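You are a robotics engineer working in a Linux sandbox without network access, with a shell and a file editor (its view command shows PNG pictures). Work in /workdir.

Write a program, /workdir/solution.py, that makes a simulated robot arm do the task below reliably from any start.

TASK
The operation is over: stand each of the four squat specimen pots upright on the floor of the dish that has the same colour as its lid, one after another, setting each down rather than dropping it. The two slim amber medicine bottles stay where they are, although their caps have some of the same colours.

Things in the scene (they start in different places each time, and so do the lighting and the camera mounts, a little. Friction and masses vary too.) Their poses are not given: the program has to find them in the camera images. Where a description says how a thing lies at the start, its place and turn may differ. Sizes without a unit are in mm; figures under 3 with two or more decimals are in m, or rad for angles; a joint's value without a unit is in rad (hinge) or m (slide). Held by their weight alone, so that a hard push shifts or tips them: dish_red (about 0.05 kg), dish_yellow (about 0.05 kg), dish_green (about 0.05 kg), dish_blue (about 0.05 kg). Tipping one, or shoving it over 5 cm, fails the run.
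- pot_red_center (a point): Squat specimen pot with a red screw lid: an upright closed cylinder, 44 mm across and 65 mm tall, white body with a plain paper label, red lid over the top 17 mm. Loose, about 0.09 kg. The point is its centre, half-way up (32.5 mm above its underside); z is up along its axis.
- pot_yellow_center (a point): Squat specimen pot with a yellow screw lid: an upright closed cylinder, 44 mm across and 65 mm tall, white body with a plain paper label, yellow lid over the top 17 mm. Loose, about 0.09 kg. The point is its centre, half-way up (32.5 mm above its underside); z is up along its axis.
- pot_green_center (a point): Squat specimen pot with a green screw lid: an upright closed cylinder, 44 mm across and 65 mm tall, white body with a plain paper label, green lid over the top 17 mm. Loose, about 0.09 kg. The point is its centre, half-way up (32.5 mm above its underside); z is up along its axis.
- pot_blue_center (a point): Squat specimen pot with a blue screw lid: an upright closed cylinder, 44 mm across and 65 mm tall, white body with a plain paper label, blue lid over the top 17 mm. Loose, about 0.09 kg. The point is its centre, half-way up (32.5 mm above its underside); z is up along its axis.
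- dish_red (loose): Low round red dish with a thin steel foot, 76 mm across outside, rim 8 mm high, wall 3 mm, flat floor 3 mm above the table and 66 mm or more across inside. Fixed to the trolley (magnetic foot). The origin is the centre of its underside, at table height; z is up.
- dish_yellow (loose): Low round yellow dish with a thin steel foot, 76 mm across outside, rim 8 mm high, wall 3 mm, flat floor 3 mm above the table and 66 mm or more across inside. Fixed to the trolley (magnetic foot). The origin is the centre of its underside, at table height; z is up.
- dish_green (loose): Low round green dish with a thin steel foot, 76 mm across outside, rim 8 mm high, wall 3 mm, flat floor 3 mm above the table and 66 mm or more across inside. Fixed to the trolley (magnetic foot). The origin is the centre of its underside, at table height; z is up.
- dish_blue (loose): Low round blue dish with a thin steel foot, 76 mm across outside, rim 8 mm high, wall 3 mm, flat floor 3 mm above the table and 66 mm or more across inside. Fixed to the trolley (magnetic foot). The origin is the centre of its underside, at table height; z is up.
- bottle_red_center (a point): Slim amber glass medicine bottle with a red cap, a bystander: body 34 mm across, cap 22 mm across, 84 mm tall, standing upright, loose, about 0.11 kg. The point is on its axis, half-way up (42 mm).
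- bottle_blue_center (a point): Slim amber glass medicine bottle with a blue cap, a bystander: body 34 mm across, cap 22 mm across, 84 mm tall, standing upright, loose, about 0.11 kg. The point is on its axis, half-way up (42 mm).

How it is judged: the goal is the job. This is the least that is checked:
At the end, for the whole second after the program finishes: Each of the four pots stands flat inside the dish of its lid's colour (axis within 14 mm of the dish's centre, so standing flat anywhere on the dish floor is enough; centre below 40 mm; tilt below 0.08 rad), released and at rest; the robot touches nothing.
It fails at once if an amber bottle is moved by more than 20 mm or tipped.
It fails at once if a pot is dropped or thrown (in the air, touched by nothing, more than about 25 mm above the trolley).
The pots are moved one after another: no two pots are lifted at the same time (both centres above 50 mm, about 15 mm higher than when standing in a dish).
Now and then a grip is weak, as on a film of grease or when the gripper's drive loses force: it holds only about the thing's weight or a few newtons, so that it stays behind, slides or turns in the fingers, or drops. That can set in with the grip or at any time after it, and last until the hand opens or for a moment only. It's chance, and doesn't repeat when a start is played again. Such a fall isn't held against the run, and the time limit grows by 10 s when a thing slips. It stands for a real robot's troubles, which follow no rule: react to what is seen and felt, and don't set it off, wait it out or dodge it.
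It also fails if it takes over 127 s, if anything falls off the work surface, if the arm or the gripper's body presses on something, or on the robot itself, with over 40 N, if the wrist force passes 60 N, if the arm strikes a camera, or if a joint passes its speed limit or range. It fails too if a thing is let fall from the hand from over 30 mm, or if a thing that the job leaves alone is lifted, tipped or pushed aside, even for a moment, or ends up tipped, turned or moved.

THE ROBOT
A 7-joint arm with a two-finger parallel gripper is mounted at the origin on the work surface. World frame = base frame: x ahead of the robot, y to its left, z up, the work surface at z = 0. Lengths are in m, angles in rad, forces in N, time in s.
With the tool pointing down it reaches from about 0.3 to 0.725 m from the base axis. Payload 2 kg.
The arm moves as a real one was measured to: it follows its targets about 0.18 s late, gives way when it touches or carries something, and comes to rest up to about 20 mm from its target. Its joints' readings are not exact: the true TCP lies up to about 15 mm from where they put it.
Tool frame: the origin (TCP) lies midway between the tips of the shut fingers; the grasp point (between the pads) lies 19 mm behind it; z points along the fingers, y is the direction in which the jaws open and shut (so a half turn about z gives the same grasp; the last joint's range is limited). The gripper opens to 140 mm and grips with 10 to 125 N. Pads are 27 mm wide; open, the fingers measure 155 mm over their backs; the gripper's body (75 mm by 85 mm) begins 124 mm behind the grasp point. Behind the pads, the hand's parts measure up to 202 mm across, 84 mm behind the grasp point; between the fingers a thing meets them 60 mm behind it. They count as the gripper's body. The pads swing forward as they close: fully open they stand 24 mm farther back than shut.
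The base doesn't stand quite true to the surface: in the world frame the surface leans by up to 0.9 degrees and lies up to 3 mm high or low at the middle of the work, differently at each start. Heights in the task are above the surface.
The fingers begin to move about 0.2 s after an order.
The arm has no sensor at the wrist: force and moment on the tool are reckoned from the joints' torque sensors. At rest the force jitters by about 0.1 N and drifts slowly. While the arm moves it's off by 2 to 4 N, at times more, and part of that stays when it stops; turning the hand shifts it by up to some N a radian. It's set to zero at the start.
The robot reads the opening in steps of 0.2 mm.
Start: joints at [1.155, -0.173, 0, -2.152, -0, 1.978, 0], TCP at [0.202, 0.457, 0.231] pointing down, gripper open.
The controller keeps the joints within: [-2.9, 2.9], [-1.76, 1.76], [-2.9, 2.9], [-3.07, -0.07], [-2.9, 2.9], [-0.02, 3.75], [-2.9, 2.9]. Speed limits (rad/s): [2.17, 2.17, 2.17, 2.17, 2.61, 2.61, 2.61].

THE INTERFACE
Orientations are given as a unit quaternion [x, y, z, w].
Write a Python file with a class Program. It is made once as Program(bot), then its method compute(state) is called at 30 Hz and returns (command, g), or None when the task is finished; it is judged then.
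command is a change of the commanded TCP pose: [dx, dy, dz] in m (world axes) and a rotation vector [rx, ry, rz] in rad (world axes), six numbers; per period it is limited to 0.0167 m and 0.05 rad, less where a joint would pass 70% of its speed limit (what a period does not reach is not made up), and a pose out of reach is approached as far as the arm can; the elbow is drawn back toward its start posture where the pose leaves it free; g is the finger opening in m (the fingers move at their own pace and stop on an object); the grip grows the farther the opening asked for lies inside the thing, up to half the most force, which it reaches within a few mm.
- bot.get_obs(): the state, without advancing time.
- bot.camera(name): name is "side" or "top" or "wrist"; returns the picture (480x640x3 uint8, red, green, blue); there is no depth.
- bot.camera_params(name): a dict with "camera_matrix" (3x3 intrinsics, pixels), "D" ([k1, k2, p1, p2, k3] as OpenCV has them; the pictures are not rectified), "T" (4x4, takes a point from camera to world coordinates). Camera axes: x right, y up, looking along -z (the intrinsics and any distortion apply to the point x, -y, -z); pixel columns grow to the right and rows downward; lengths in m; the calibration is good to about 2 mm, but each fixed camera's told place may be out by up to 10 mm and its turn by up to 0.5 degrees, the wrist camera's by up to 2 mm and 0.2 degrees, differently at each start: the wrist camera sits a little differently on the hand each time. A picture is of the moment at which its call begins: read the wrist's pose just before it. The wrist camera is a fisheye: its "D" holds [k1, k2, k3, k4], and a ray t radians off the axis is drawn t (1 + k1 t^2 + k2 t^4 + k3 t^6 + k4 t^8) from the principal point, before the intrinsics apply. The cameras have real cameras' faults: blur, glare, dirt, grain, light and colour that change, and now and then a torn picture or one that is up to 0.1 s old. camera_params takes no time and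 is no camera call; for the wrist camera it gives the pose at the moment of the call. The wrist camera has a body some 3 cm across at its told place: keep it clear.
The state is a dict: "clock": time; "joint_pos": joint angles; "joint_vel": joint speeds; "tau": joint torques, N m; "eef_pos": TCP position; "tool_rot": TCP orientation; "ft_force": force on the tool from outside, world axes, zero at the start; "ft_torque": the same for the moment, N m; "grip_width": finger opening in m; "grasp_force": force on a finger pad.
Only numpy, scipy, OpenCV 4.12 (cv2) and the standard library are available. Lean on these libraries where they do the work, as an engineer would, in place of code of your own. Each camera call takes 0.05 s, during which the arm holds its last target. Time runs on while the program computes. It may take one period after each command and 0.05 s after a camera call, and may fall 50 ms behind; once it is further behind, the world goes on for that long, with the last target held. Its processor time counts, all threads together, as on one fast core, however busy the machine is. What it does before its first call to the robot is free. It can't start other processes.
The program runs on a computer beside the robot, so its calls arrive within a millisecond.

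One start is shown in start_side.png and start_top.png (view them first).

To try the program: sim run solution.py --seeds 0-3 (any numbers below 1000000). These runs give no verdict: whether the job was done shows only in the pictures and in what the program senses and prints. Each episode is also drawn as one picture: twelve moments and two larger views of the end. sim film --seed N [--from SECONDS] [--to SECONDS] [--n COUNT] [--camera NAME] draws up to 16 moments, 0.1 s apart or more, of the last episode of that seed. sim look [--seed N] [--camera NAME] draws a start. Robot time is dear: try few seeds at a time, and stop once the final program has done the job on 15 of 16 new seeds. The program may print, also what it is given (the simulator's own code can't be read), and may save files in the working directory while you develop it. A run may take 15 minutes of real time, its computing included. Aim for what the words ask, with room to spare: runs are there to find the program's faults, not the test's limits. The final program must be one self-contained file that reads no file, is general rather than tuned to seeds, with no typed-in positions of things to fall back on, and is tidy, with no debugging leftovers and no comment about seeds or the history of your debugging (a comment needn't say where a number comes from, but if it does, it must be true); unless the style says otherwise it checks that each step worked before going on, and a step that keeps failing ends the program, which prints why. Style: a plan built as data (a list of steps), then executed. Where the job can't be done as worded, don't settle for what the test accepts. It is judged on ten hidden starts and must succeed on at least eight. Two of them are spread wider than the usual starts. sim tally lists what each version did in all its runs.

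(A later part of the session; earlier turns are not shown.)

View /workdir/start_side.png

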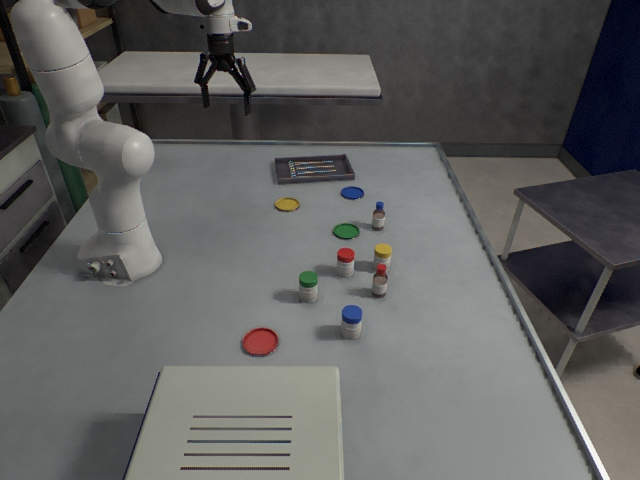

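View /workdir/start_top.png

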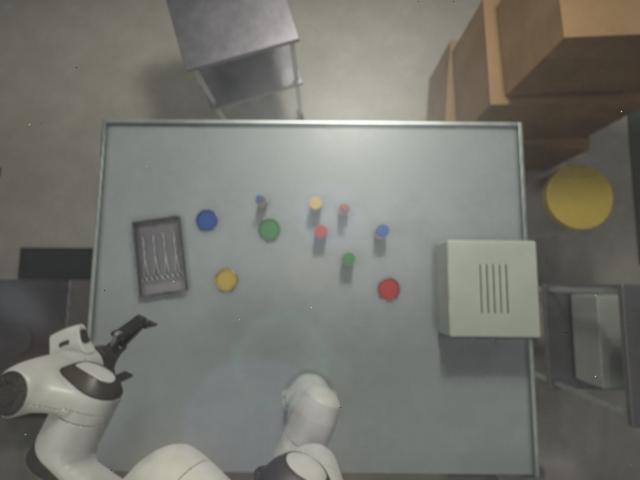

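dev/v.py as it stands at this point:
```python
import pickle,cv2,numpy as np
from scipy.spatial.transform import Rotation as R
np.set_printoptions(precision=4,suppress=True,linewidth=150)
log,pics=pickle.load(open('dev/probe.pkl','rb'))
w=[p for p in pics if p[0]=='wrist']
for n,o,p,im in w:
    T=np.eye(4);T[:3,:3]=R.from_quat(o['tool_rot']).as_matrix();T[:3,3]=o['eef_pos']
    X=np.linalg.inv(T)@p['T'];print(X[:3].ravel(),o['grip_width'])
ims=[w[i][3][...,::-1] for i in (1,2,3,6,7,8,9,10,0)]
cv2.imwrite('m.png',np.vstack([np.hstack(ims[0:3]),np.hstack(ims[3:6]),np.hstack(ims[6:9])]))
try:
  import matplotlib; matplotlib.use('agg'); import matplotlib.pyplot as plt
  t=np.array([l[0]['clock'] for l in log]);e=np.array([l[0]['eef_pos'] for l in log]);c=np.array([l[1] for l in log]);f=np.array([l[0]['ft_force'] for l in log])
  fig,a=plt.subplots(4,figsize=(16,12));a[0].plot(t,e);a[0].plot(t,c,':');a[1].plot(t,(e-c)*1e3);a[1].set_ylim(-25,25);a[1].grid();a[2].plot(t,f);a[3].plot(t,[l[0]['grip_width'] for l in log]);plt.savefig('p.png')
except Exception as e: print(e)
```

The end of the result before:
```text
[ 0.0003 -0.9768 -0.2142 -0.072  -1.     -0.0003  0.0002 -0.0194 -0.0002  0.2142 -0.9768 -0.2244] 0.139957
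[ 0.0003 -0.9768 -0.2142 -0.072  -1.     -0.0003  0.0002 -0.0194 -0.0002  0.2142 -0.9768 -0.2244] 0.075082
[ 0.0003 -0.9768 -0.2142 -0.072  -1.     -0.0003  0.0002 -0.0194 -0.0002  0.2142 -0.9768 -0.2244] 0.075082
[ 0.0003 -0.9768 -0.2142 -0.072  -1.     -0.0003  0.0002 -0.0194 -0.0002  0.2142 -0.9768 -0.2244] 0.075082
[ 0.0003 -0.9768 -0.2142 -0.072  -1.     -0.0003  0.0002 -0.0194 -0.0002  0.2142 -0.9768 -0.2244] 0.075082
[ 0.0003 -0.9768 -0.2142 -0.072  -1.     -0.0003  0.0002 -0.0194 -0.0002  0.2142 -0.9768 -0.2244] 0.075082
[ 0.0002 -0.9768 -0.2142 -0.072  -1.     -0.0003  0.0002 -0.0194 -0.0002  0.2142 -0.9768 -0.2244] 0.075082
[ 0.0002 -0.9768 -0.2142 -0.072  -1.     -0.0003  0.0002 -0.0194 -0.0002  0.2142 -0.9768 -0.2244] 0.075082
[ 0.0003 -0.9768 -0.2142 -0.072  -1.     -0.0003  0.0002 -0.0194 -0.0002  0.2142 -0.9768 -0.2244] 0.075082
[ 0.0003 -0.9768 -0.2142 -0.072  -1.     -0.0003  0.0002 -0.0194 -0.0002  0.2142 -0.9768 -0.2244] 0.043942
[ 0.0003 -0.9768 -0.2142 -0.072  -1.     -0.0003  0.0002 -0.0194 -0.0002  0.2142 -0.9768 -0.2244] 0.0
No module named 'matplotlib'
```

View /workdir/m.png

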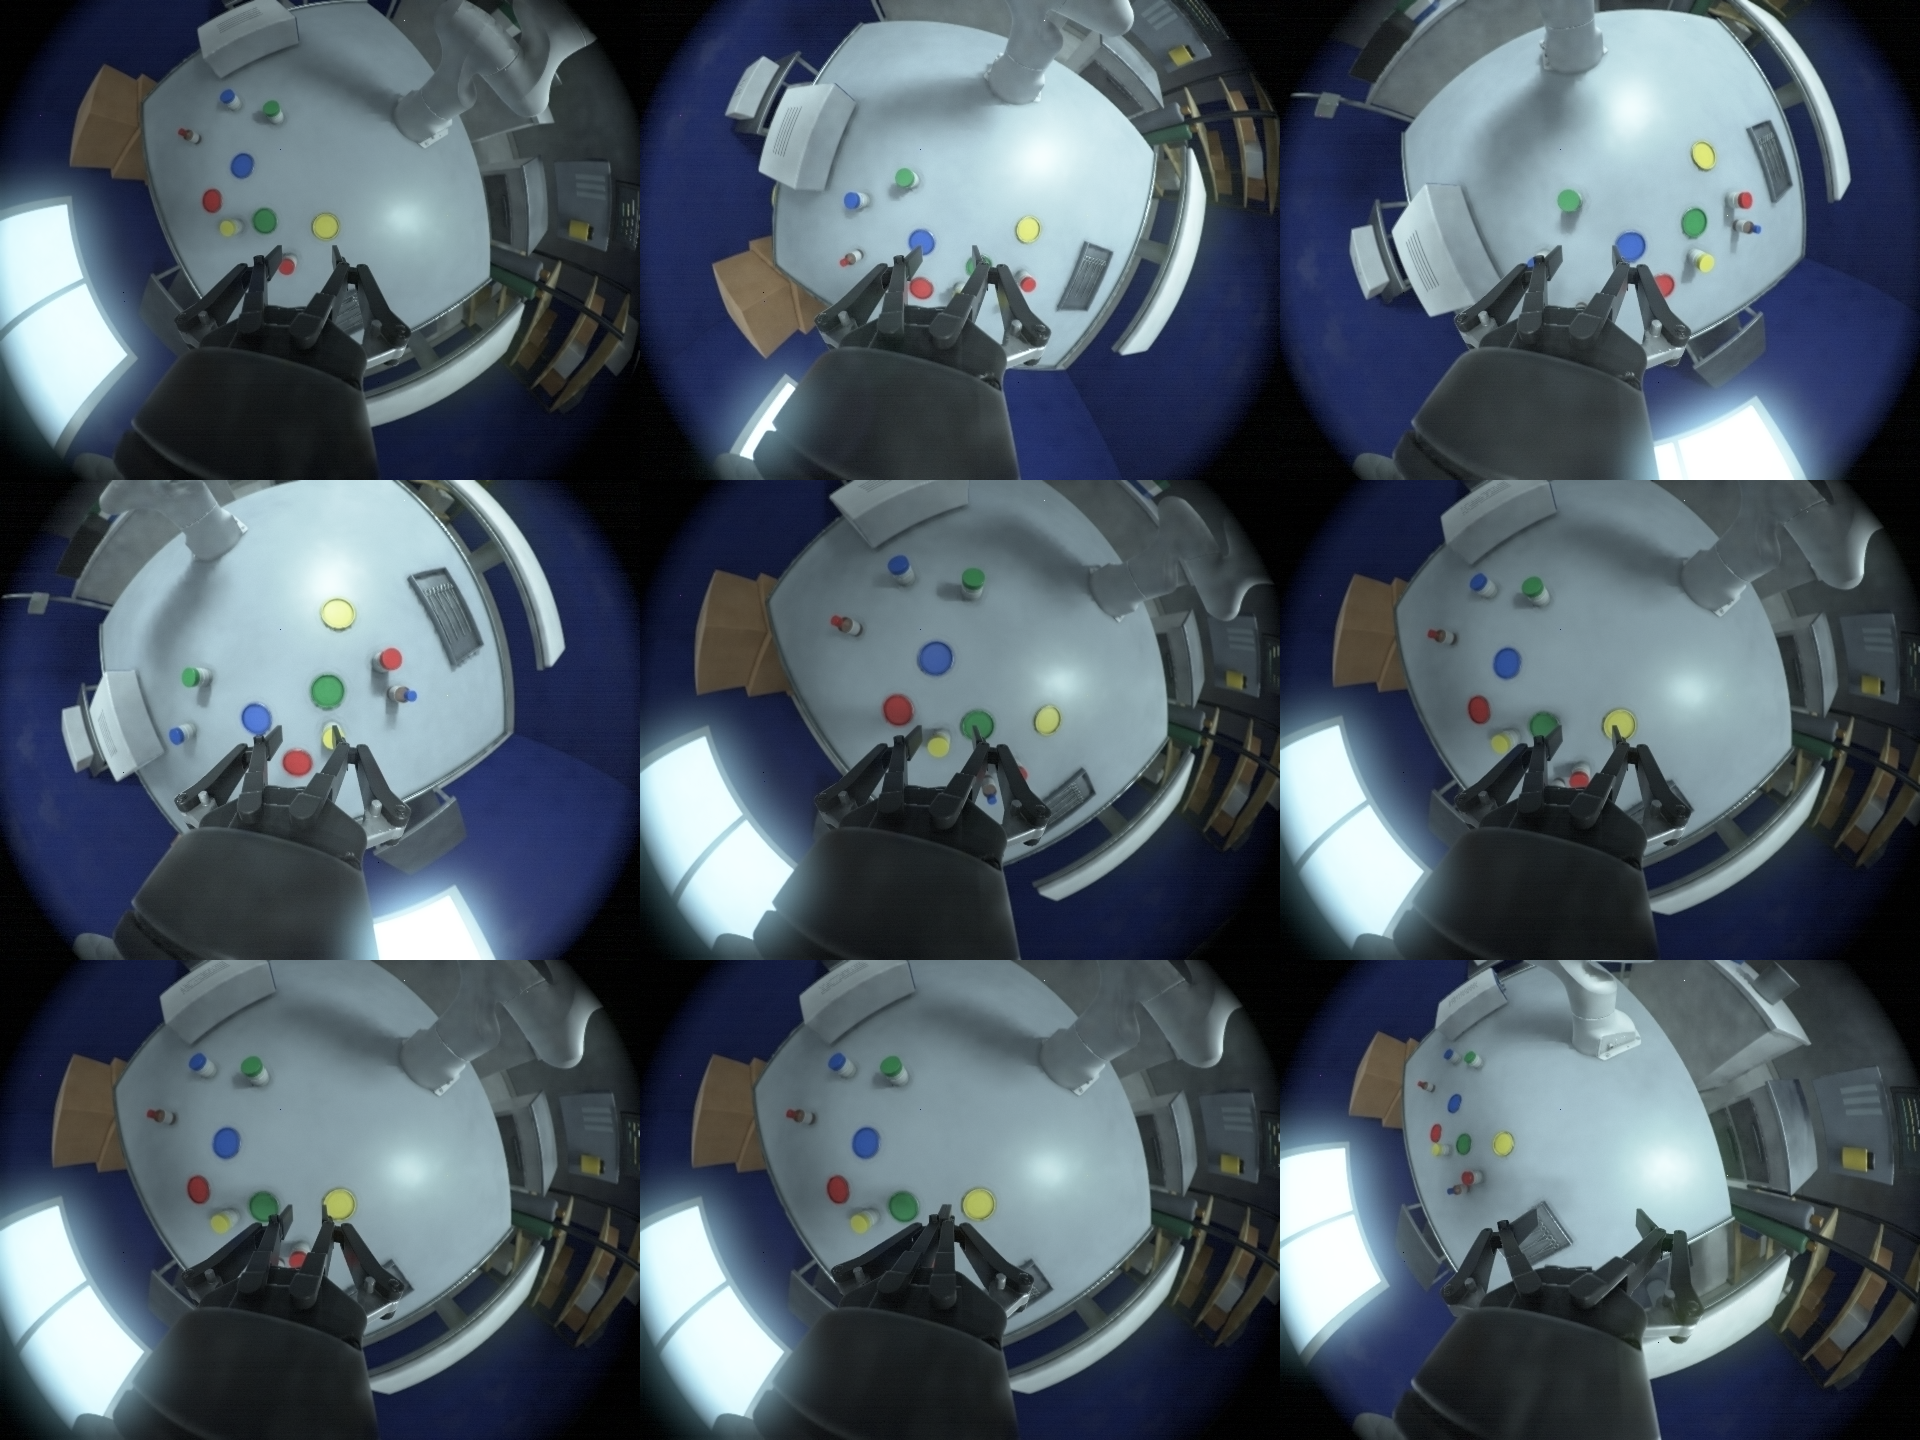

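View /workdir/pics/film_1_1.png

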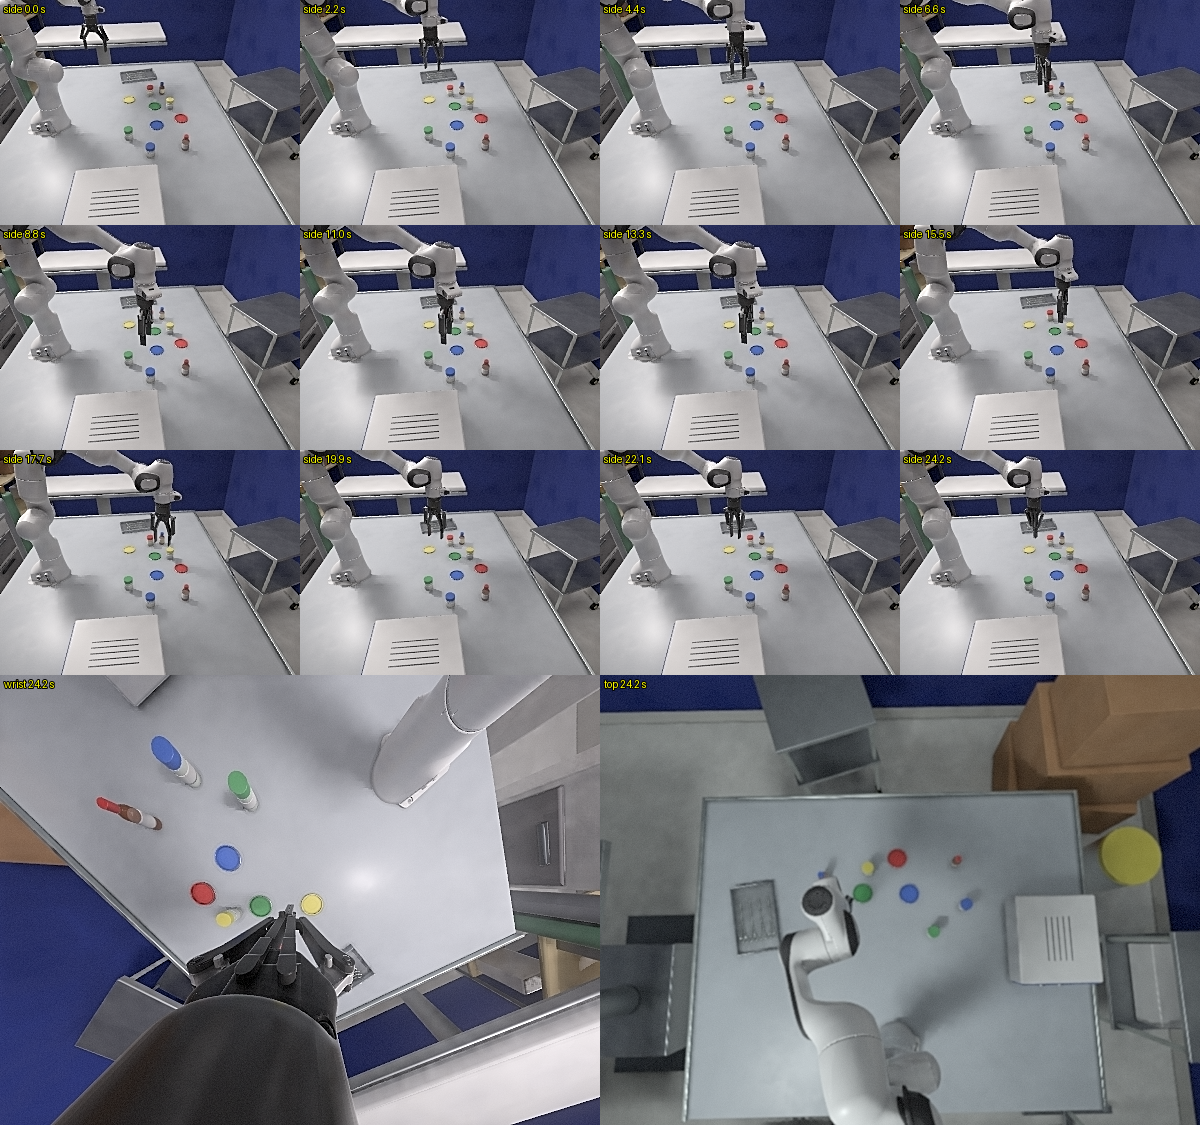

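```bash
cd /workdir; cat > dev/v.py <<'E'
import pickle,cv2,numpy as np
from scipy.spatial.transform import Rotation as R
np.set_printoptions(precision=3,suppress=True,linewidth=170)
log,pics=pickle.load(open('dev/probe.pkl','rb'))
for st,c,g in log[::4]:
    print('%.2f'%st['clock'],(c*1e3).round(0),((st['eef_pos']-c)*1e3).round(1),st['ft_force'].round(1),round(st['grip_width'],3))
w=[p for p in pics if p[0]=='wrist']
t=[p for p in pics if p[0]=='top']
a=cv2.resize(w[6][3][110:330,220:440,::-1],None,fx=4,fy=4,interpolation=cv2.INTER_CUBIC)
b=cv2.resize(t[0][3][130:350,200:420,::-1],None,fx=4,fy=4,interpolation=cv2.INTER_CUBIC)
cv2.imwrite('m.png',np.hstack([a,b]))
E
python3 dev/v.py
```

View /workdir/m.png

```text
0.00 [202. 457. 230.] [-0.  0.  0.] [0. 0. 0.] 0.14
0.28 [203. 455. 230.] [-1.3  1.3  0. ] [-0.1  0.1 -0. ] 0.14
0.42 [208. 450. 229.] [-6.6  6.8  0.2] [-0.3  0.7 -0.6] 0.126
0.55 [219. 438. 229.] [-16.6  17.3   0.1] [-1.   0.2  0.1] 0.093
0.68 [237. 420. 228.] [-28.   30.5  -1.2] [-0.7  2.3 -0.2] 0.075
0.82 [260. 396. 227.] [-37.3  43.1  -2.9] [-0.8  4.7 -0.8] 0.075
0.95 [288. 368. 226.] [-42.9  51.8  -3.3] [-1.5  3.9 -0.1] 0.075
1.08 [318. 336. 225.] [-45.8  56.2  -2.4] [0.1 1.8 0.8] 0.075
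1.22 [349. 304. 224.] [-46.6  56.3  -1.2] [-0.   1.7  1.3] 0.075
1.35 [378. 274. 223.] [-45.2  52.9  -0.5] [-0.6  1.1 -0.4] 0.075
1.48 [404. 248. 222.] [-41.3  46.7  -0.5] [0.6 0.8 1.7] 0.075
1.62 [424. 227. 221.] [-36.6  37.7  -0.4] [0.8 2.6 0.1] 0.075
1.75 [439. 212. 220.] [-31.9  27.   -0.5] [-0.3  0.2 -0.6] 0.075
1.88 [447. 203. 220.] [-25.8  16.2  -1.4] [0.9 0.6 0.7] 0.075
2.02 [450. 200. 220.] [-18.3   7.   -2. ] [-0.2  1.5 -0.4] 0.075
2.15 [450. 200. 220.] [-12.1   1.3  -2.7] [-0.8  1.  -1.1] 0.075
2.28 [450. 200. 220.] [-9.4 -0.8 -3.3] [-0.3  1.8 -0.6] 0.075
2.42 [450. 200. 220.] [-8.8 -0.9 -3.4] [-0.6  2.6 -0.7] 0.075
2.55 [450. 200. 220.] [-8.7 -0.9 -3.2] [-1.1  2.6 -1. ] 0.075
2.68 [450. 200. 220.] [-8.4 -1.5 -2.9] [-1.   2.3 -1.3] 0.075
2.82 [450. 200. 220.] [-8.  -2.3 -2.8] [-1.1  2.9 -1.6] 0.075
2.95 [450. 200. 220.] [-7.7 -3.1 -2.7] [-1.9  2.6 -1. ] 0.075
3.08 [450. 200. 220.] [-7.4 -3.7 -2.7] [-1.4  2.6 -0.1] 0.075
3.37 [450. 200. 220.] [-7.4 -3.8 -2.8] [-1.4  3.  -0.1] 0.075
3.50 [451. 197. 220.] [-8.  -1.4 -2.5] [-1.1  3.1 -0.5] 0.075
3.63 [452. 191. 219.] [-9.3  4.3 -1.9] [-0.3  2.9 -1. ] 0.075
3.77 [455. 179. 218.] [-10.6  12.2  -0.7] [-0.9  4.9 -2.5] 0.075
3.90 [459. 163. 216.] [-11.2  20.2   0.8] [-0.7  2.3  1.3] 0.075
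4.03 [464. 142. 214.] [-11.1  27.2   2.7] [-1.2  3.9 -0.8] 0.075
4.17 [470. 119. 212.] [-11.2  33.2   4.6] [-0.8  2.3  0.4] 0.075
4.30 [477.  94. 209.] [-11.8  37.2   5.3] [-1.   1.7  0.2] 0.075
4.43 [483.  69. 207.] [-12.2  38.    5.4] [-1.   0.8 -1.3] 0.075
4.57 [488.  47. 205.] [-12.1  35.4   5.3] [-0.4  1.  -0.6] 0.075
4.70 [493.  28. 203.] [-11.5  30.3   4.7] [-2.3  0.5 -0.5] 0.075
4.83 [496.  14. 201.] [-11.   23.3   3.2] [-2.2  0.5  1.4] 0.075
4.97 [499.   5. 201.] [-10.5  15.5   1.3] [-2.2 -1.1 -0.5] 0.075
5.10 [500.   1. 200.] [-9.9  7.8 -0.6] [-1.7  1.6  1. ] 0.075
5.23 [500.   0. 200.] [-9.3  1.4 -1.9] [-2.7  2.9  0.6] 0.075
5.37 [500.  -0. 200.] [-9.  -1.8 -2.6] [-3.3  1.2  1.1] 0.075
5.50 [500.  -0. 200.] [-9.  -2.  -2.5] [-3.5  0.4  1. ] 0.075
5.63 [500.  -0. 200.] [-8.9 -1.3 -2.3] [-4.1  0.3  1. ] 0.075
5.77 [500.  -0. 200.] [-8.9 -1.  -2.2] [-4.2  0.1  1.2] 0.075
5.90 [500.  -0. 200.] [-8.9 -1.1 -2.2] [-4.4  0.2  1. ] 0.075
6.03 [500.  -0. 200.] [-9.  -1.2 -2.2] [-4.8  0.1  1.2] 0.075
6.17 [500.  -0. 200.] [-9.  -1.2 -2.2] [-4.9  0.1  0.9] 0.075
6.30 [500.  -0. 200.] [-9.  -1.2 -2.2] [-5.3  0.5  0.8] 0.075
6.58 [500.  -1. 200.] [-9.  -0.4 -1.9] [-5.   0.6  0.7] 0.075
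6.72 [500.  -4. 198.] [-9.   2.6 -0.7] [-5.   0.8  0.7] 0.075
6.85 [500. -11. 196.] [-8.7  7.8  1.7] [-4.   2.4  0.1] 0.075
6.98 [500. -21. 191.] [-8.1 13.7  4.8] [-2.   1.7  1.1] 0.075
7.12 [500. -35. 186.] [-7.1 19.2  8.1] [-4.6  1.5  0.9] 0.075
7.25 [500. -52. 179.] [-5.7 23.9 11.1] [-5.5  1.7 -0.3] 0.075
7.38 [500. -70. 172.] [-4.3 27.1 13.3] [-4.4  0.1  0.2] 0.075
7.52 [500. -89. 164.] [-3.6 28.7 14. ] [-5.2  1.6  2.2] 0.075
7.65 [ 500. -107.  157.] [-3.7 27.9 13.5] [-4.6  0.2  0.3] 0.075
7.78 [ 500. -122.  151.] [-4.  24.9 12.1] [-5.2  0.9  0.6] 0.075
7.92 [ 500. -134.  146.] [-4.6 20.4 10. ] [-6.5  0.7  0.3] 0.075
8.05 [ 500. -143.  143.] [-5.4 15.2  7.1] [-7.3  2.2  0.7] 0.075
8.18 [ 500. -148.  141.] [-6.3  9.9  4. ] [-5.7  1.6  0.9] 0.075
8.32 [ 500. -150.  140.] [-7.   5.   1.3] [-5.7  1.1  0.4] 0.075
8.45 [ 500. -150.  140.] [-7.5  1.5 -0.3] [-6.5  3.1 -0.7] 0.075
8.58 [ 500. -150.  140.] [-7.8  0.2 -0.6] [-6.9  2.7  0.6] 0.075
8.72 [ 500. -150.  140.] [-7.7  0.3 -0.6] [-7.2  3.   0.7] 0.075
8.85 [ 500. -150.  140.] [-7.6  0.6 -0.6] [-7.1  3.1  1. ] 0.075
8.98 [ 500. -150.  140.] [-7.6  0.8 -0.5] [-7.4  3.1  0.9] 0.075
9.12 [ 500. -150.  140.] [-7.6  0.7 -0.5] [-7.2  2.5  0.9] 0.075
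9.25 [ 500. -150.  140.] [-7.6  0.6 -0.5] [-7.1  2.7  1.1] 0.075
9.38 [ 500. -150.  140.] [-7.6  0.6 -0.5] [-7.3  2.7  1.1] 0.075
9.67 [ 500. -149.  140.] [-7.6  0.  -0.4] [-7.1  2.8  1.2] 0.075
9.80 [ 500. -146.  140.] [-7.5 -3.6 -0.4] [-7.9  2.3  1.4] 0.075
9.93 [ 500. -141.  140.] [-7.1 -6.6 -0.4] [-8.2  1.5  0.4] 0.075
10.07 [ 500. -140.  140.] [-6.  -4.1 -0.4] [-6.2  0.7  0.1] 0.075
10.20 [ 500. -140.  140.] [-4.9 -0.4 -0.4] [-4.5  1.1  0.2] 0.075
10.33 [ 500. -140.  140.] [-4.6  0.6 -0.4] [-5.6  0.6 -0.4] 0.075
10.47 [ 500. -140.  140.] [-4.8 -0.  -0.4] [-5.1  1.3  0.3] 0.075
10.60 [ 500. -140.  140.] [-5.  -0.5 -0.4] [-4.9  2.1 -0.1] 0.075
10.73 [ 500. -140.  140.] [-5.  -0.6 -0.3] [-4.9  1.9 -0. ] 0.075
10.87 [ 500. -140.  140.] [-4.9 -0.5 -0.3] [-4.6  2.   0.1] 0.075
11.00 [ 500. -140.  140.] [-4.9 -0.4 -0.3] [-4.5  1.9 -0.1] 0.075
11.28 [ 500. -140.  140.] [-5.  -0.4 -0.3] [-4.6  1.6 -0.1] 0.075
11.42 [ 502. -140.  140.] [-6.5 -0.4 -0.3] [-4.5  1.6 -0.1] 0.075
11.55 [ 504. -140.  140.] [-8.8 -0.2 -0.3] [-4.3  1.6  0. ] 0.075
11.68 [ 505. -140.  140.] [-9.7  0.3 -0.3] [-5.1  0.8 -0.6] 0.075
11.82 [ 505. -140.  140.] [-9.3  0.8 -0.4] [-5.7  0.7 -1. ] 0.075
11.95 [ 505. -140.  140.] [-9.2  0.9 -0.7] [-5.6  0.2 -0.8] 0.075
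12.08 [ 505. -140.  140.] [-9.2  0.9 -0.8] [-5.4 -0.1 -0.5] 0.075
12.22 [ 505. -140.  140.] [-9.2  0.8 -0.8] [-5.3  0.2 -0.6] 0.075
12.35 [ 505. -140.  140.] [-9.2  0.8 -0.8] [-5.5  0.  -0.3] 0.075
12.48 [ 505. -140.  140.] [-9.2  0.8 -0.8] [-5.6  0.1 -0.2] 0.075
12.62 [ 505. -140.  140.] [-9.2  0.8 -0.8] [-5.6  0.2 -0. ] 0.075
12.75 [ 505. -140.  140.] [-9.2  0.8 -0.8] [-5.8  0.2 -0. ] 0.075
13.03 [ 506. -138.  140.] [-10.3  -1.4  -0.7] [-5.6  0.3  0. ] 0.075
13.17 [ 511. -129.  139.] [-14.5  -9.6  -0.2] [-6.4 -0.3  0.2] 0.075
13.30 [ 519. -112.  139.] [-21.5 -22.9   0.4] [-6.7  1.1  0.5] 0.075
13.43 [532. -87. 137.] [-29.1 -37.6   1.4] [-6.6  1.1  1. ] 0.075
13.57 [547. -57. 136.] [-34.6 -48.6   2.4] [-7.2 -0.8 -0.5] 0.075
13.70 [562. -25. 134.] [-36.5 -52.1   3. ] [-6.8  0.5 -1.5] 0.075
13.83 [577.   4. 132.] [-34.9 -48.2   3. ] [-7.6  1.7 -0.2] 0.075
13.97 [588.  27. 131.] [-30.  -38.4   2.1] [-7.1  3.3  0.6] 0.075
14.10 [596.  42. 130.] [-22.5 -24.9   0.5] [-7.   1.2 -0.7] 0.075
14.23 [599.  49. 130.] [-13.9 -10.6  -1.4] [-6.7  2.6  0.2] 0.075
14.37 [600.  50. 130.] [-7.4  0.  -3.2] [-7.9  2.3 -0.4] 0.075
14.50 [600.  50. 130.] [-4.   3.8 -3.9] [-7.7  2.  -1.1] 0.075
14.63 [600.  50. 130.] [-3.   3.8 -3.7] [-7.   2.4 -0.9] 0.075
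14.77 [600.  50. 130.] [-2.8  3.6 -3.2] [-7.2  2.3 -0.7] 0.075
14.90 [600.  50. 130.] [-2.7  3.  -3.2] [-7.2  3.3 -0.7] 0.075
15.03 [600.  50. 130.] [-2.7  2.6 -3.2] [-7.3  2.6 -0.3] 0.075
15.17 [600.  50. 130.] [-2.7  2.5 -3.3] [-7.5  2.1 -0.1] 0.075
15.30 [600.  50. 130.] [-2.7  2.4 -3.3] [-7.6  2.4 -0.7] 0.075
15.58 [600.  50. 130.] [-2.6  2.1 -3.3] [-7.2  1.8 -0.8] 0.075
15.72 [600.  50. 130.] [-2.6  2.  -3.3] [-7.2  1.9 -0.8] 0.075
15.85 [600.  50. 130.] [-2.6  2.4 -3.3] [-7.9  1.9 -0.9] 0.075
15.98 [600.  50. 130.] [-2.7  3.5 -3.3] [-7.9  1.  -0.4] 0.075
16.12 [600.  50. 130.] [-2.7  3.6 -3.3] [-5.1  0.6 -0.8] 0.075
16.25 [600.  50. 130.] [-2.7  3.6 -3.3] [-6.4  1.1 -0.3] 0.075
16.38 [600.  50. 130.] [-2.8  3.9 -3.3] [-4.9 -1.  -0.5] 0.075
16.52 [600.  50. 130.] [-2.8  4.5 -3.2] [-4.3  0.7  0.9] 0.075
16.65 [600.  50. 130.] [-2.9  4.7 -3.1] [-3.1 -0.2 -0.1] 0.075
16.78 [600.  50. 130.] [-3.2  4.9 -3.1] [-1.3 -2.6 -0.6] 0.075
16.92 [600.  50. 130.] [-3.4  5.  -3.1] [-1.3 -0.9 -0.7] 0.075
17.05 [600.  50. 130.] [-3.6  5.1 -3.1] [-0.  -0.1  0.9] 0.075
17.18 [600.  50. 130.] [-3.7  5.1 -3.1] [-0.7  1.6  0.4] 0.075
17.32 [600.  50. 130.] [-3.7  5.1 -3.1] [-0.3  0.9  0.1] 0.075
17.45 [600.  50. 130.] [-3.6  5.1 -3.1] [-0.2  0.9 -0.1] 0.075
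17.58 [600.  50. 130.] [-3.6  5.1 -3.1] [-0.   0.8 -0.1] 0.075
17.72 [600.  50. 130.] [-3.6  5.1 -3.1] [-0.2  1.2 -0.3] 0.075
17.85 [600.  50. 130.] [-3.6  4.7 -3.1] [0.1 1.9 0.5] 0.075
17.98 [600.  50. 130.] [-3.6  4.4 -3.2] [-0.8  1.7  0.2] 0.075
18.27 [600.  50. 130.] [-3.1  3.9 -3.2] [-0.4  0.8  0.6] 0.075
18.40 [596.  53. 130.] [ 0.9  1.1 -3.2] [-0.6  0.8  0.9] 0.075
18.53 [585.  60. 130.] [10.9 -4.9 -3.3] [-0.6  0.2  0.9] 0.075
18.67 [569.  71. 130.] [ 26.5 -12.2  -3.8] [ 2.3 -1.3  0.7] 0.075
18.80 [547.  86. 130.] [ 40.6 -19.   -6.4] [ 3.5 -0.5 -0.7] 0.075
18.93 [522. 102. 130.] [ 47.4 -24.4  -8.1] [ 1.7 -2.3 -0.2] 0.075
19.07 [498. 118. 130.] [ 48.4 -25.6  -7. ] [ 0.3 -1.1 -0.2] 0.075
19.20 [477. 132. 130.] [ 44.  -21.6  -5.1] [ 1.6 -0.   0.3] 0.075
19.33 [461. 142. 130.] [ 34.4 -15.4  -3.8] [ 1.7  0.1 -0.4] 0.075
19.47 [453. 148. 130.] [22.1 -9.  -3.2] [ 0.5 -0.4 -0.4] 0.075
19.60 [450. 150. 130.] [10.5 -4.  -3. ] [-0.1  0.9  0.5] 0.075
19.73 [450. 150. 130.] [ 3.3 -1.7 -3. ] [-1.   0.  -0.6] 0.075
19.87 [450. 150. 130.] [ 1.2 -1.7 -3.2] [ 0.5 -1.2 -1.2] 0.075
20.00 [450. 150. 130.] [ 1.1 -1.9 -3.5] [ 0.6 -0.8 -0.9] 0.075
20.13 [450. 150. 130.] [ 1.1 -1.9 -3.5] [ 0.5 -0.8 -1. ] 0.075
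20.27 [450. 150. 130.] [ 1.  -1.7 -3.5] [ 0.3 -1.1 -1.3] 0.075
20.40 [450. 150. 130.] [ 1.  -1.4 -3.5] [ 0.4 -0.7 -1.6] 0.075
20.53 [450. 150. 130.] [ 0.9 -1.2 -3.4] [ 0.8 -1.1 -1.2] 0.075
20.67 [450. 150. 130.] [ 0.9 -1.1 -3.4] [ 1.  -1.8 -0.8] 0.075
20.95 [450. 150. 130.] [ 0.8 -0.8 -3.4] [ 0.4 -2.1 -0.7] 0.075
21.08 [450. 150. 130.] [ 0.8 -0.8 -3.4] [ 0.5 -2.3 -0.6] 0.069
21.22 [450. 150. 130.] [ 0.7 -0.7 -3.4] [ 1.1 -2.6 -0.7] 0.044
21.35 [450. 150. 130.] [ 0.6 -0.5 -3.4] [ 0.7 -2.  -0.7] 0.044
21.48 [450. 150. 130.] [ 0.6 -0.4 -3.3] [ 0.3 -1.7 -0.3] 0.044
21.62 [450. 150. 130.] [ 0.5 -0.2 -3.3] [ 0.7 -1.7 -0.1] 0.044
21.75 [450. 150. 130.] [ 0.5 -0.1 -3.3] [ 0.6 -1.6 -0. ] 0.044
21.93 [450. 150. 130.] [ 0.4  0.  -3.3] [ 0.3 -1.5  0. ] 0.044
22.07 [450. 150. 130.] [ 0.4  0.1 -3.3] [ 0.7 -1.5 -0.2] 0.044
22.20 [450. 150. 130.] [ 0.4  0.2 -3.3] [ 0.4 -1.7 -0.3] 0.022
22.33 [450. 150. 130.] [ 0.3  0.3 -3.3] [ 0.6 -1.5 -0.1] 0.0
22.47 [450. 150. 130.] [ 0.3  0.4 -3.3] [ 0.4 -1.5  0. ] 0.0
22.60 [450. 150. 130.] [ 0.3  0.5 -3.3] [ 0.2 -1.1  0.4] 0.0
22.73 [450. 150. 130.] [ 0.2  0.6 -3.3] [ 0.4 -1.2  0.2] 0.0
22.87 [450. 150. 130.] [ 0.2  0.7 -3.3] [ 0.7 -0.9  0.4] 0.0
```

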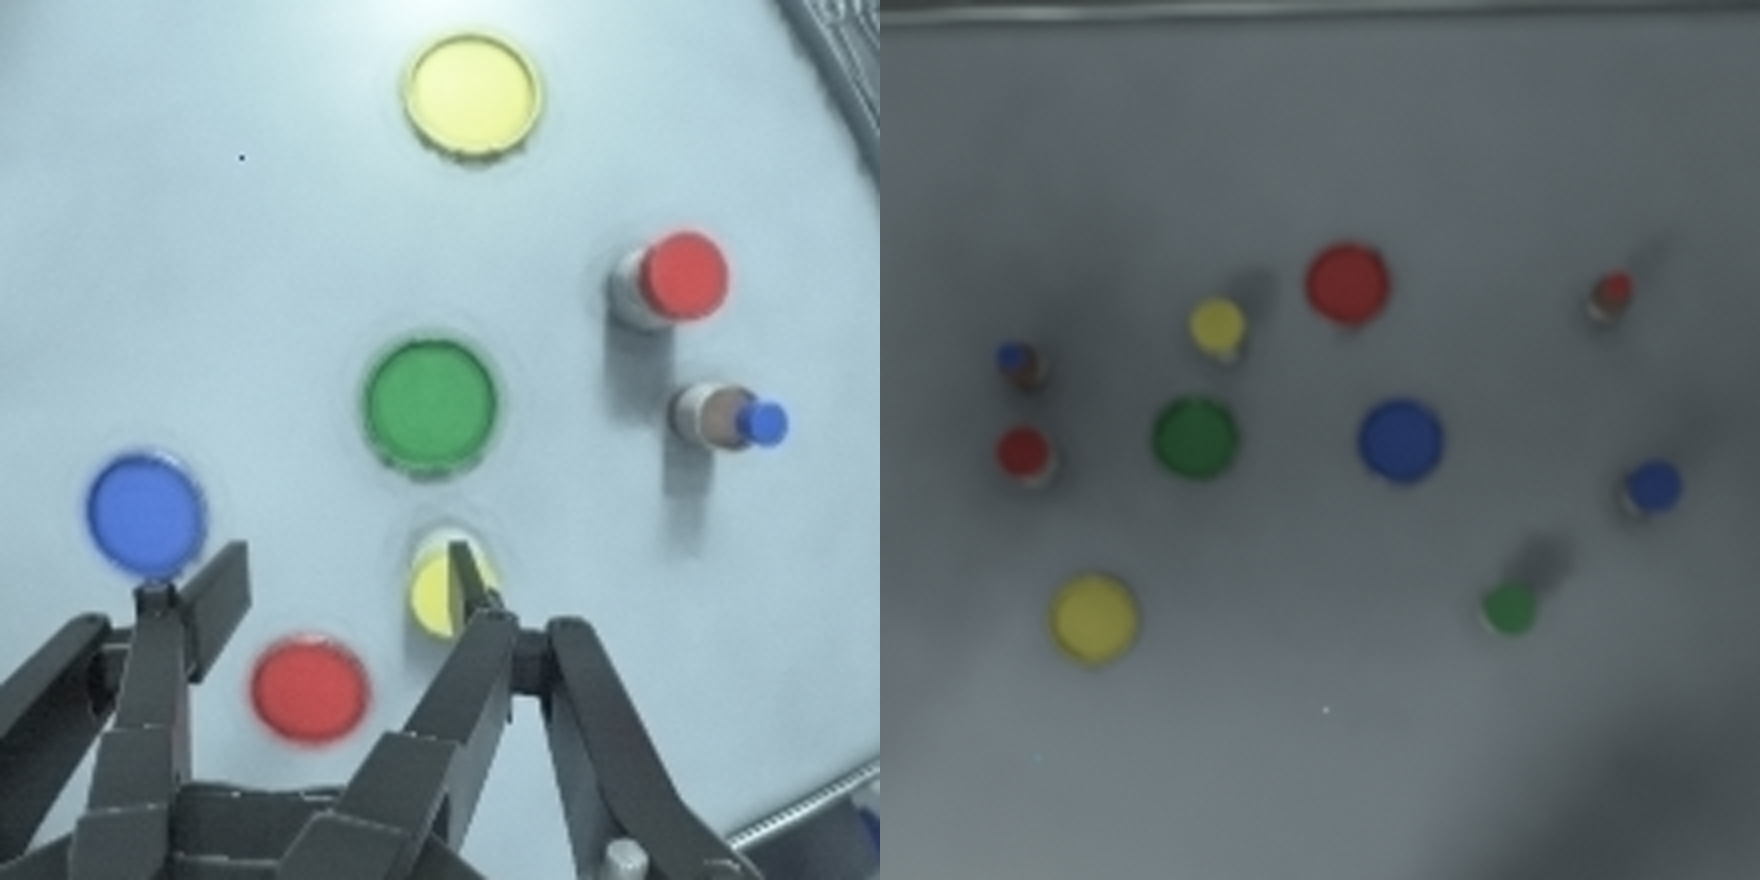

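```bash
cd /workdir; cat > dev/vis.py <<'E'
import pickle,cv2,numpy as np,time
from scipy.optimize import least_squares
np.set_printoptions(precision=1,suppress=True,linewidth=170)
log,pics=pickle.load(open('dev/probe.pkl','rb'))
HUE={'red':0,'yellow':62,'green':135,'blue':228}
SH={'dish':(.038,.001,.008),'pot':(.022,.048,.065),'bottle':(.011,.070,.084)}
class V:
    def __init__(s,n,p,im):
        s.im=im;s.K=p['camera_matrix'];s.D=p['D'];s.C=p['T'][:3,3];s.R=p['T'][:3,:3]*[1,-1,-1];s.fish=n=='wrist'
    def ortho(s,c,half,res):
        n=np.round(2*np.array(half)/res).astype(int); o=np.array(c)-[half[0],half[1],0]
        H=s.R.T@np.c_[[res,0,0],[0,res,0],o-s.C]
        f=cv2.fisheye.initUndistortRectifyMap if s.fish else cv2.initUndistortRectifyMap
        m=f(s.K,s.D,np.eye(3),np.linalg.inv(H),tuple(n),cv2.CV_32FC1)
        return cv2.remap(s.im,*m,cv2.INTER_LINEAR),o
def chroma(im,pw):
    f=im.astype(np.float32); f/=np.median(f[::4,::4].reshape(-1,3),axis=0)
    r,g,b=cv2.split(f); a=r-(g+b)/2; bb=.866*(g-b)
    m,h=cv2.cartToPolar(a,bb,angleInDegrees=True)
    return m/(np.maximum(f.max(2),.3))**pw,h
def blob(v,c,col,r,pw):
    res=.0007
    im,o=v.ortho(c,(r+.04,r+.04),res); m,h=chroma(im,pw)
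    d=(h-HUE[col]+180)%360-180; s=np.where(abs(d)<32,m,0).astype(np.float32)
    n,lab,st,ce=cv2.connectedComponentsWithStats((s>.2).astype(np.uint8))
    ok=[i for i in range(1,n) if st[i,4]*res*res>r*r]
    if not ok: return
    i=min(ok,key=lambda i:np.linalg.norm(ce[i]-len(im)/2)); lv=np.percentile(s[lab==i],60)
    mk=((s>lv/2)&(cv2.dilate((lab==i).astype(np.uint8),np.ones((9,9)))>0)).astype(np.uint8)
    cs=max(cv2.findContours(mk,cv2.RETR_EXTERNAL,cv2.CHAIN_APPROX_NONE)[0],key=len)[:,0]
    return (v.C,o[2],o[:2]+cs[::3]*res),lv,np.median(h[lab==i]) 
a=np.linspace(0,2*np.pi,48,endpoint=False);U=np.c_[np.cos(a),np.sin(a)]
def resid(p,kind,ob):
    C,z,pts=ob;r,z0,z1=SH[kind]
    hs=[]
    for zz in(z0,z1):
        k=(C[2]-z)/(C[2]-p[2]-zz); hs.append(U@(C[:2]+(p[:2]-C[:2])*k)+r*k)
    return ((pts@U.T-np.maximum(*hs)).max(1)+.00035)*1e3
top=V('top',*pics[0][2:])
im,o=top.ortho((.5,0,0),(.3,.45),.002); m,h=chroma(im,1)
th={}
for col in HUE:
    d=(h-HUE[col]+180)%360-180
    n,lab,st,ce=cv2.connectedComponentsWithStats(((abs(d)<30)&(m>.3)).astype(np.uint8))
    for k,i in zip(SH,1+np.argsort(-st[1:,4])):
        p=np.r_[o[:2]+ce[i]*.002,0]; p=top.C+(p-top.C)*(1-SH[k][2]/top.C[2]);p[2]=0; th[k,col]=p
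        print(col,k,st[i,4]*4,p*1e3,np.median(m[lab==i]),np.median(h[lab==i]))
W=[V('wrist',*p[2:]) for p in pics if p[0]=='wrist'][:9]
for pw in(0,1):
  for (k,col),p0 in th.items():
    print(k,col,pw);obs=[]
    for j,v in enumerate(W):
        b=blob(v,p0+[0,0,SH[k][2]],col,SH[k][0],pw)
        if not b: continue
        f=least_squares(resid,np.r_[b[0][2].mean(0),0],args=(k,b[0]),loss='soft_l1',f_scale=.7,x_scale=.001)
        rms=np.sqrt(np.mean(f.fun**2))
        if rms<1.2 and j>0:
            obs.append(b[0]); print('   ',j,f.x*1e3,'%.2f lv %.2f hue %d'%(rms,b[1],b[2]),(v.C-p0)*1e3)
    if len(obs)>1:
        f=least_squares(lambda p:np.concatenate([resid(p[:3],k,o)-p[3] for o in obs]),np.r_[p0,0],loss='soft_l1',f_scale=.7,x_scale=[.001]*3+[1])
        print('  joint',f.x[:3]*1e3,'bias %.2f rms %.2f'%(f.x[3],np.sqrt(np.mean(f.fun**2))))
E
python3 dev/vis.py
```

```text
red dish 4428 [675.7  -8.6   0. ] 0.6290734 0.87170196
red pot 1624 [524.9 262.1   0. ] 0.56824553 0.90414554
red bottle 620 [ 647.7 -229.8    0. ] 0.43920392 2.7470546
yellow dish 4268 [387.1 214.9   0. ] 0.49747026 52.35121
yellow pot 1704 [627.7  99.6   0. ] 0.46752328 52.606293
green dish 3564 [541.8 126.8   0. ] 0.41552457 127.10397
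green pot 936 [ 387.9 -136.5    0. ] 0.35978404 125.53897
blue dish 4092 [536.  -52.4   0. ] 0.51583445 225.2832
blue pot 1420 [ 486.1 -258.7    0. ] 0.47229657 225.82068
blue bottle 308 [602.6 269.    0. ] 0.40568325 227.90811
dish red 0
    1 [728.5 -47.3 -33.7] 0.42 lv 0.59 hue 358 [-280.7  149.5  442.2]
    2 [733.9 -37.6 -45.2] 0.65 lv 0.53 hue 1 [-258.     0.6  422.5]
    6 [710.8 -43.4 -26.3] 0.32 lv 0.62 hue 358 [-140.6  105.1  350.5]
    7 [708.3 -32.5 -17.8] 0.37 lv 0.58 hue 1 [-138.7   11.7  349.9]
    8 [723.  -39.9 -19.8] 0.64 lv 0.62 hue 356 [-276.1  108.1  352.1]
  joint [694.8 -29.4  11.6] bias -3.70 rms 1.94
pot red 0
    1 [553.5 253.8  -8.6] 0.71 lv 0.53 hue 0 [-129.9 -121.2  442.2]
    3 [553.5 274.  -25.1] 0.97 lv 0.50 hue 5 [ -89.9 -364.2  364. ]
    4 [553.1 272.5 -24.4] 0.93 lv 0.50 hue 2 [ -87.2 -354.9  364.1]
    5 [552.5 270.5 -22.6] 0.99 lv 0.50 hue 1 [ -86.7 -353.8  363.6]
    6 [544.4 264.1 -28. ] 0.85 lv 0.59 hue 0 [  10.2 -165.5  350.5]
  joint [546.2 250.9  -4.5] bias -1.45 rms 2.28
bottle red 0
dish yellow 0
    1 [409.2 202.5 -15.4] 0.30 lv 0.58 hue 53 [  8.  -74.  442.2]
    2 [407.3 211.  -28.9] 0.87 lv 0.49 hue 49 [  30.7 -222.9  422.5]
    3 [402.7 222.1 -33.2] 1.17 lv 0.56 hue 50 [  47.9 -317.   364. ]
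    6 [400.  202.2 -10. ] 0.70 lv 0.29 hue 49 [ 148.1 -118.4  350.5]
    7 [394.5 219.2 -31.1] 0.80 lv 0.46 hue 51 [ 149.9 -211.8  349.9]
  joint [406.6 199.4  -1.2] bias -1.87 rms 2.46
pot yellow 0
    1 [665.2  78.6 -13.3] 0.46 lv 0.48 hue 52 [-232.7   41.3  442.2]
    3 [660.7  90.4 -16.2] 1.19 lv 0.52 hue 50 [-192.7 -201.7  364. ]
    4 [661.1  90.  -16.7] 1.14 lv 0.52 hue 50 [-190.  -192.4  364.1]
    5 [662.3  90.9 -18.1] 1.14 lv 0.52 hue 49 [-189.5 -191.3  363.6]
    7 [662.3  93.1 -28.8] 0.52 lv 0.55 hue 50 [-90.7 -96.5 349.9]
    8 [695.3  80.2 -44.1] 0.45 lv 0.54 hue 50 [-228.1   -0.1  352.1]
  joint [651.3  82.2  -0.5] bias -1.54 rms 2.55
dish green 0
    1 [572.2 107.3 -15. ] 0.42 lv 0.31 hue 126 [-146.8   14.1  442.2]
    3 [570.6 120.  -26.5] 0.70 lv 0.33 hue 126 [-106.8 -228.9  364. ]
    4 [570.3 119.4 -26.3] 0.69 lv 0.33 hue 126 [-104.1 -219.5  364.1]
    5 [570.6 119.4 -26.9] 0.64 lv 0.33 hue 126 [-103.6 -218.5  363.6]
    6 [561.  107.3  -8.6] 0.29 lv 0.32 hue 125 [ -6.7 -30.2 350.5]
  joint [562.6 106.9  -3.5] bias -1.96 rms 2.04
pot green 0
    1 [ 402.9 -175.1  -18.4] 0.57 lv 0.32 hue 127 [  7.1 277.4 442.2]
    2 [ 401.2 -168.2  -15. ] 0.35 lv 0.29 hue 124 [ 29.8 128.5 422.5]
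    3 [ 398.8 -162.4   -9.4] 0.31 lv 0.31 hue 124 [ 47.1  34.4 364. ]
    4 [ 398.3 -163.3  -11. ] 0.33 lv 0.31 hue 124 [ 49.8  43.7 364.1]
    5 [ 398.1 -163.5  -11.9] 0.36 lv 0.31 hue 125 [ 50.4  44.8 363.6]
    6 [ 386.4 -180.3  -19. ] 0.81 lv 0.34 hue 127 [147.3 233.  350.5]
    7 [ 388.1 -170.   -19.7] 0.75 lv 0.37 hue 127 [149.1 139.6 349.9]
    8 [ 402.4 -172.5  -12.2] 0.80 lv 0.34 hue 127 [ 11.7 236.  352.1]
  joint [ 400.6 -159.2    4. ] bias -1.16 rms 1.63
dish blue 0
    1 [561.7 -80.5  -8.6] 0.48 lv 0.48 hue 224 [-140.9  193.3  442.2]
    6 [552.8 -79.6  -4.5] 0.48 lv 0.44 hue 225 [ -0.8 149.  350.5]
    7 [554.7 -73.3  -0.6] 0.35 lv 0.44 hue 225 [  1.   55.5 349.9]
    8 [561.9 -78.9  -6.4] 0.36 lv 0.50 hue 223 [-136.3  151.9  352.1]
  joint [553.3 -70.1  12.7] bias -1.89 rms 0.89
pot blue 0
    1 [ 506.3 -304.9  -11.1] 0.48 lv 0.45 hue 222 [-91.1 399.6 442.2]
    2 [ 505.  -299.    -7.7] 0.40 lv 0.44 hue 223 [-68.4 250.7 422.5]
    5 [ 527.9 -445.9 -236.3] 0.46 lv 0.34 hue 224 [-47.8 167.  363.6]
    6 [ 494.9 -308.5   -9.3] 0.58 lv 0.45 hue 222 [ 49.1 355.3 350.5]
    7 [ 496.8 -301.9  -11.9] 0.48 lv 0.48 hue 222 [ 50.9 261.9 349.9]
    8 [ 508.  -306.5   -9. ] 0.49 lv 0.47 hue 223 [-86.5 358.2 352.1]
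  joint [ 499.5 -277.8   13. ] bias -1.89 rms 3.47
bottle blue 0
    3 [630.1 263.  -10.6] 0.49 lv 0.31 hue 223 [-167.6 -371.1  364. ]
    4 [632.7 267.9 -14.2] 0.52 lv 0.31 hue 223 [-164.9 -361.7  364.1]
    5 [631.8 266.3 -13.3] 0.50 lv 0.31 hue 224 [-164.3 -360.7  363.6]
    6 [629.1 265.7 -17.1] 0.45 lv 0.37 hue 223 [ -67.4 -172.4  350.5]
    7 [635.  286.1 -29.5] 0.29 lv 0.56 hue 224 [ -65.6 -265.8  349.9]
  joint [627.7 259.8  -7.4] bias -0.28 rms 1.59
dish red 1
    1 [713.5 -38.3 -11.8] 0.44 lv 0.57 hue 358 [-280.7  149.5  442.2]
    2 [718.8 -36.4 -23.3] 0.75 lv 0.48 hue 1 [-258.     0.6  422.5]
    6 [704.8 -38.9 -13.5] 0.47 lv 0.56 hue 358 [-140.6  105.1  350.5]
    7 [703.3 -30.7  -6. ] 0.45 lv 0.57 hue 1 [-138.7   11.7  349.9]
    8 [708.7 -33.3  -3. ] 0.36 lv 0.61 hue 356 [-276.1  108.1  352.1]
  joint [695.1 -29.1  11.9] bias -2.21 rms 2.11
pot red 1
    1 [551.5 250.3  -2.3] 0.38 lv 0.53 hue 0 [-129.9 -121.2  442.2]
    2 [553.2 255.3 -13.5] 0.50 lv 0.51 hue 0 [-107.2 -270.1  422.5]
    3 [553.  269.8 -24. ] 0.44 lv 0.55 hue 5 [ -89.9 -364.2  364. ]
    4 [553.1 270.  -24.6] 0.45 lv 0.55 hue 2 [ -87.2 -354.9  364.1]
    5 [551.9 266.7 -21.8] 0.44 lv 0.55 hue 1 [ -86.7 -353.8  363.6]
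    6 [544.2 254.7 -13.1] 0.37 lv 0.56 hue 0 [  10.2 -165.5  350.5]
  joint [547.  249.8  -6.1] bias -1.15 rms 2.35
bottle red 1
dish yellow 1
    1 [408.5 198.4  12.3] 0.27 lv 0.47 hue 53 [  8.  -74.  442.2]
    2 [408.4 198.3  -3.6] 0.65 lv 0.41 hue 49 [  30.7 -222.9  422.5]
    3 [405.5 197.3  -4.5] 0.70 lv 0.46 hue 50 [  47.9 -317.   364. ]
    4 [405.4 197.6  -5. ] 0.70 lv 0.46 hue 50 [  50.6 -307.7  364.1]
    5 [405.5 198.3  -5.6] 0.82 lv 0.46 hue 50 [  51.2 -306.6  363.6]
    6 [405.3 198.5   1.5] 0.65 lv 0.26 hue 50 [ 148.1 -118.4  350.5]
    7 [404.7 204.5  -5.6] 0.58 lv 0.38 hue 51 [ 149.9 -211.8  349.9]
  joint [405.8 200.2  -6.9] bias 0.52 rms 2.25
pot yellow 1
    1 [653.9  80.8   3.6] 0.40 lv 0.41 hue 52 [-232.7   41.3  442.2]
    3 [652.9  82.7  -5.2] 0.43 lv 0.44 hue 50 [-192.7 -201.7  364. ]
    4 [652.5  82.1  -4.6] 0.39 lv 0.44 hue 50 [-190.  -192.4  364.1]
    5 [653.3  82.8  -5.4] 0.40 lv 0.44 hue 49 [-189.5 -191.3  363.6]
    7 [657.   88.2 -15.3] 0.50 lv 0.42 hue 50 [-90.7 -96.5 349.9]
    8 [689.   80.2 -37.5] 0.33 lv 0.37 hue 50 [-228.1   -0.1  352.1]
  joint [652.   81.6  -2.8] bias -0.26 rms 2.70
dish green 1
    1 [569.6 107.9  -7. ] 0.55 lv 0.38 hue 126 [-146.8   14.1  442.2]
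    3 [566.7 112.6 -14.9] 0.96 lv 0.40 hue 126 [-106.8 -228.9  364. ]
    4 [566.7 112.9 -15.7] 0.89 lv 0.40 hue 126 [-104.1 -219.5  364.1]
    5 [566.7 112.2 -14.9] 0.92 lv 0.39 hue 126 [-103.6 -218.5  363.6]
    6 [560.7 106.8  -1.7] 0.44 lv 0.39 hue 126 [ -6.7 -30.2 350.5]
  joint [563.1 106.7  -4.2] bias -0.80 rms 2.11
pot green 1
    1 [ 403.5 -171.1  -13.7] 0.47 lv 0.37 hue 128 [  7.1 277.4 442.2]
    2 [ 402.6 -164.    -5.2] 0.62 lv 0.32 hue 124 [ 29.8 128.5 422.5]
    3 [ 400.7 -160.8   -1.4] 0.64 lv 0.34 hue 125 [ 47.1  34.4 364. ]
    4 [ 400.2 -161.7   -3.8] 0.61 lv 0.34 hue 124 [ 49.8  43.7 364.1]
    5 [ 400.4 -161.4   -2.5] 0.71 lv 0.34 hue 125 [ 50.4  44.8 363.6]
    6 [ 389.8 -175.   -13.9] 0.37 lv 0.37 hue 128 [147.3 233.  350.5]
    7 [ 393.4 -164.7  -10.9] 0.39 lv 0.40 hue 127 [149.1 139.6 349.9]
    8 [ 402.9 -169.9   -9.5] 0.45 lv 0.39 hue 127 [ 11.7 236.  352.1]
  joint [ 401.5 -159.3    3.4] bias -0.62 rms 1.64
dish blue 1
    1 [558.7 -76.5  -1.3] 0.64 lv 0.51 hue 224 [-140.9  193.3  442.2]
    7 [554.7 -71.8   6.2] 0.58 lv 0.45 hue 225 [  1.   55.5 349.9]
    8 [558.8 -75.5  -0.1] 0.40 lv 0.53 hue 223 [-136.3  151.9  352.1]
  joint [554.6 -71.1   9.1] bias -0.78 rms 0.68
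pot blue 1
    1 [ 506.6 -303.6  -10.5] 0.45 lv 0.47 hue 222 [-91.1 399.6 442.2]
    2 [ 504.4 -295.1   -3.2] 0.47 lv 0.46 hue 223 [-68.4 250.7 422.5]
    6 [ 495.5 -307.5   -9. ] 0.39 lv 0.48 hue 222 [ 49.1 355.3 350.5]
    7 [ 497.6 -298.9   -9.1] 0.33 lv 0.50 hue 222 [ 50.9 261.9 349.9]
    8 [ 508.2 -305.5   -8.5] 0.40 lv 0.50 hue 223 [-86.5 358.2 352.1]
  joint [ 500.  -278.    12.6] bias -1.73 rms 1.72
bottle blue 1
    3 [629.7 261.7 -11.7] 0.86 lv 0.39 hue 223 [-167.6 -371.1  364. ]
    4 [632.  265.8 -14.9] 0.73 lv 0.39 hue 223 [-164.9 -361.7  364.1]
    5 [632.4 267.  -15.9] 0.74 lv 0.40 hue 224 [-164.3 -360.7  363.6]
    6 [627.1 261.3 -11.7] 0.27 lv 0.43 hue 223 [ -67.4 -172.4  350.5]
    7 [635.3 285.8 -30.9] 0.32 lv 0.39 hue 223 [ -65.6 -265.8  349.9]
  joint [627.9 259.5  -9.2] bias -0.35 rms 1.72
```

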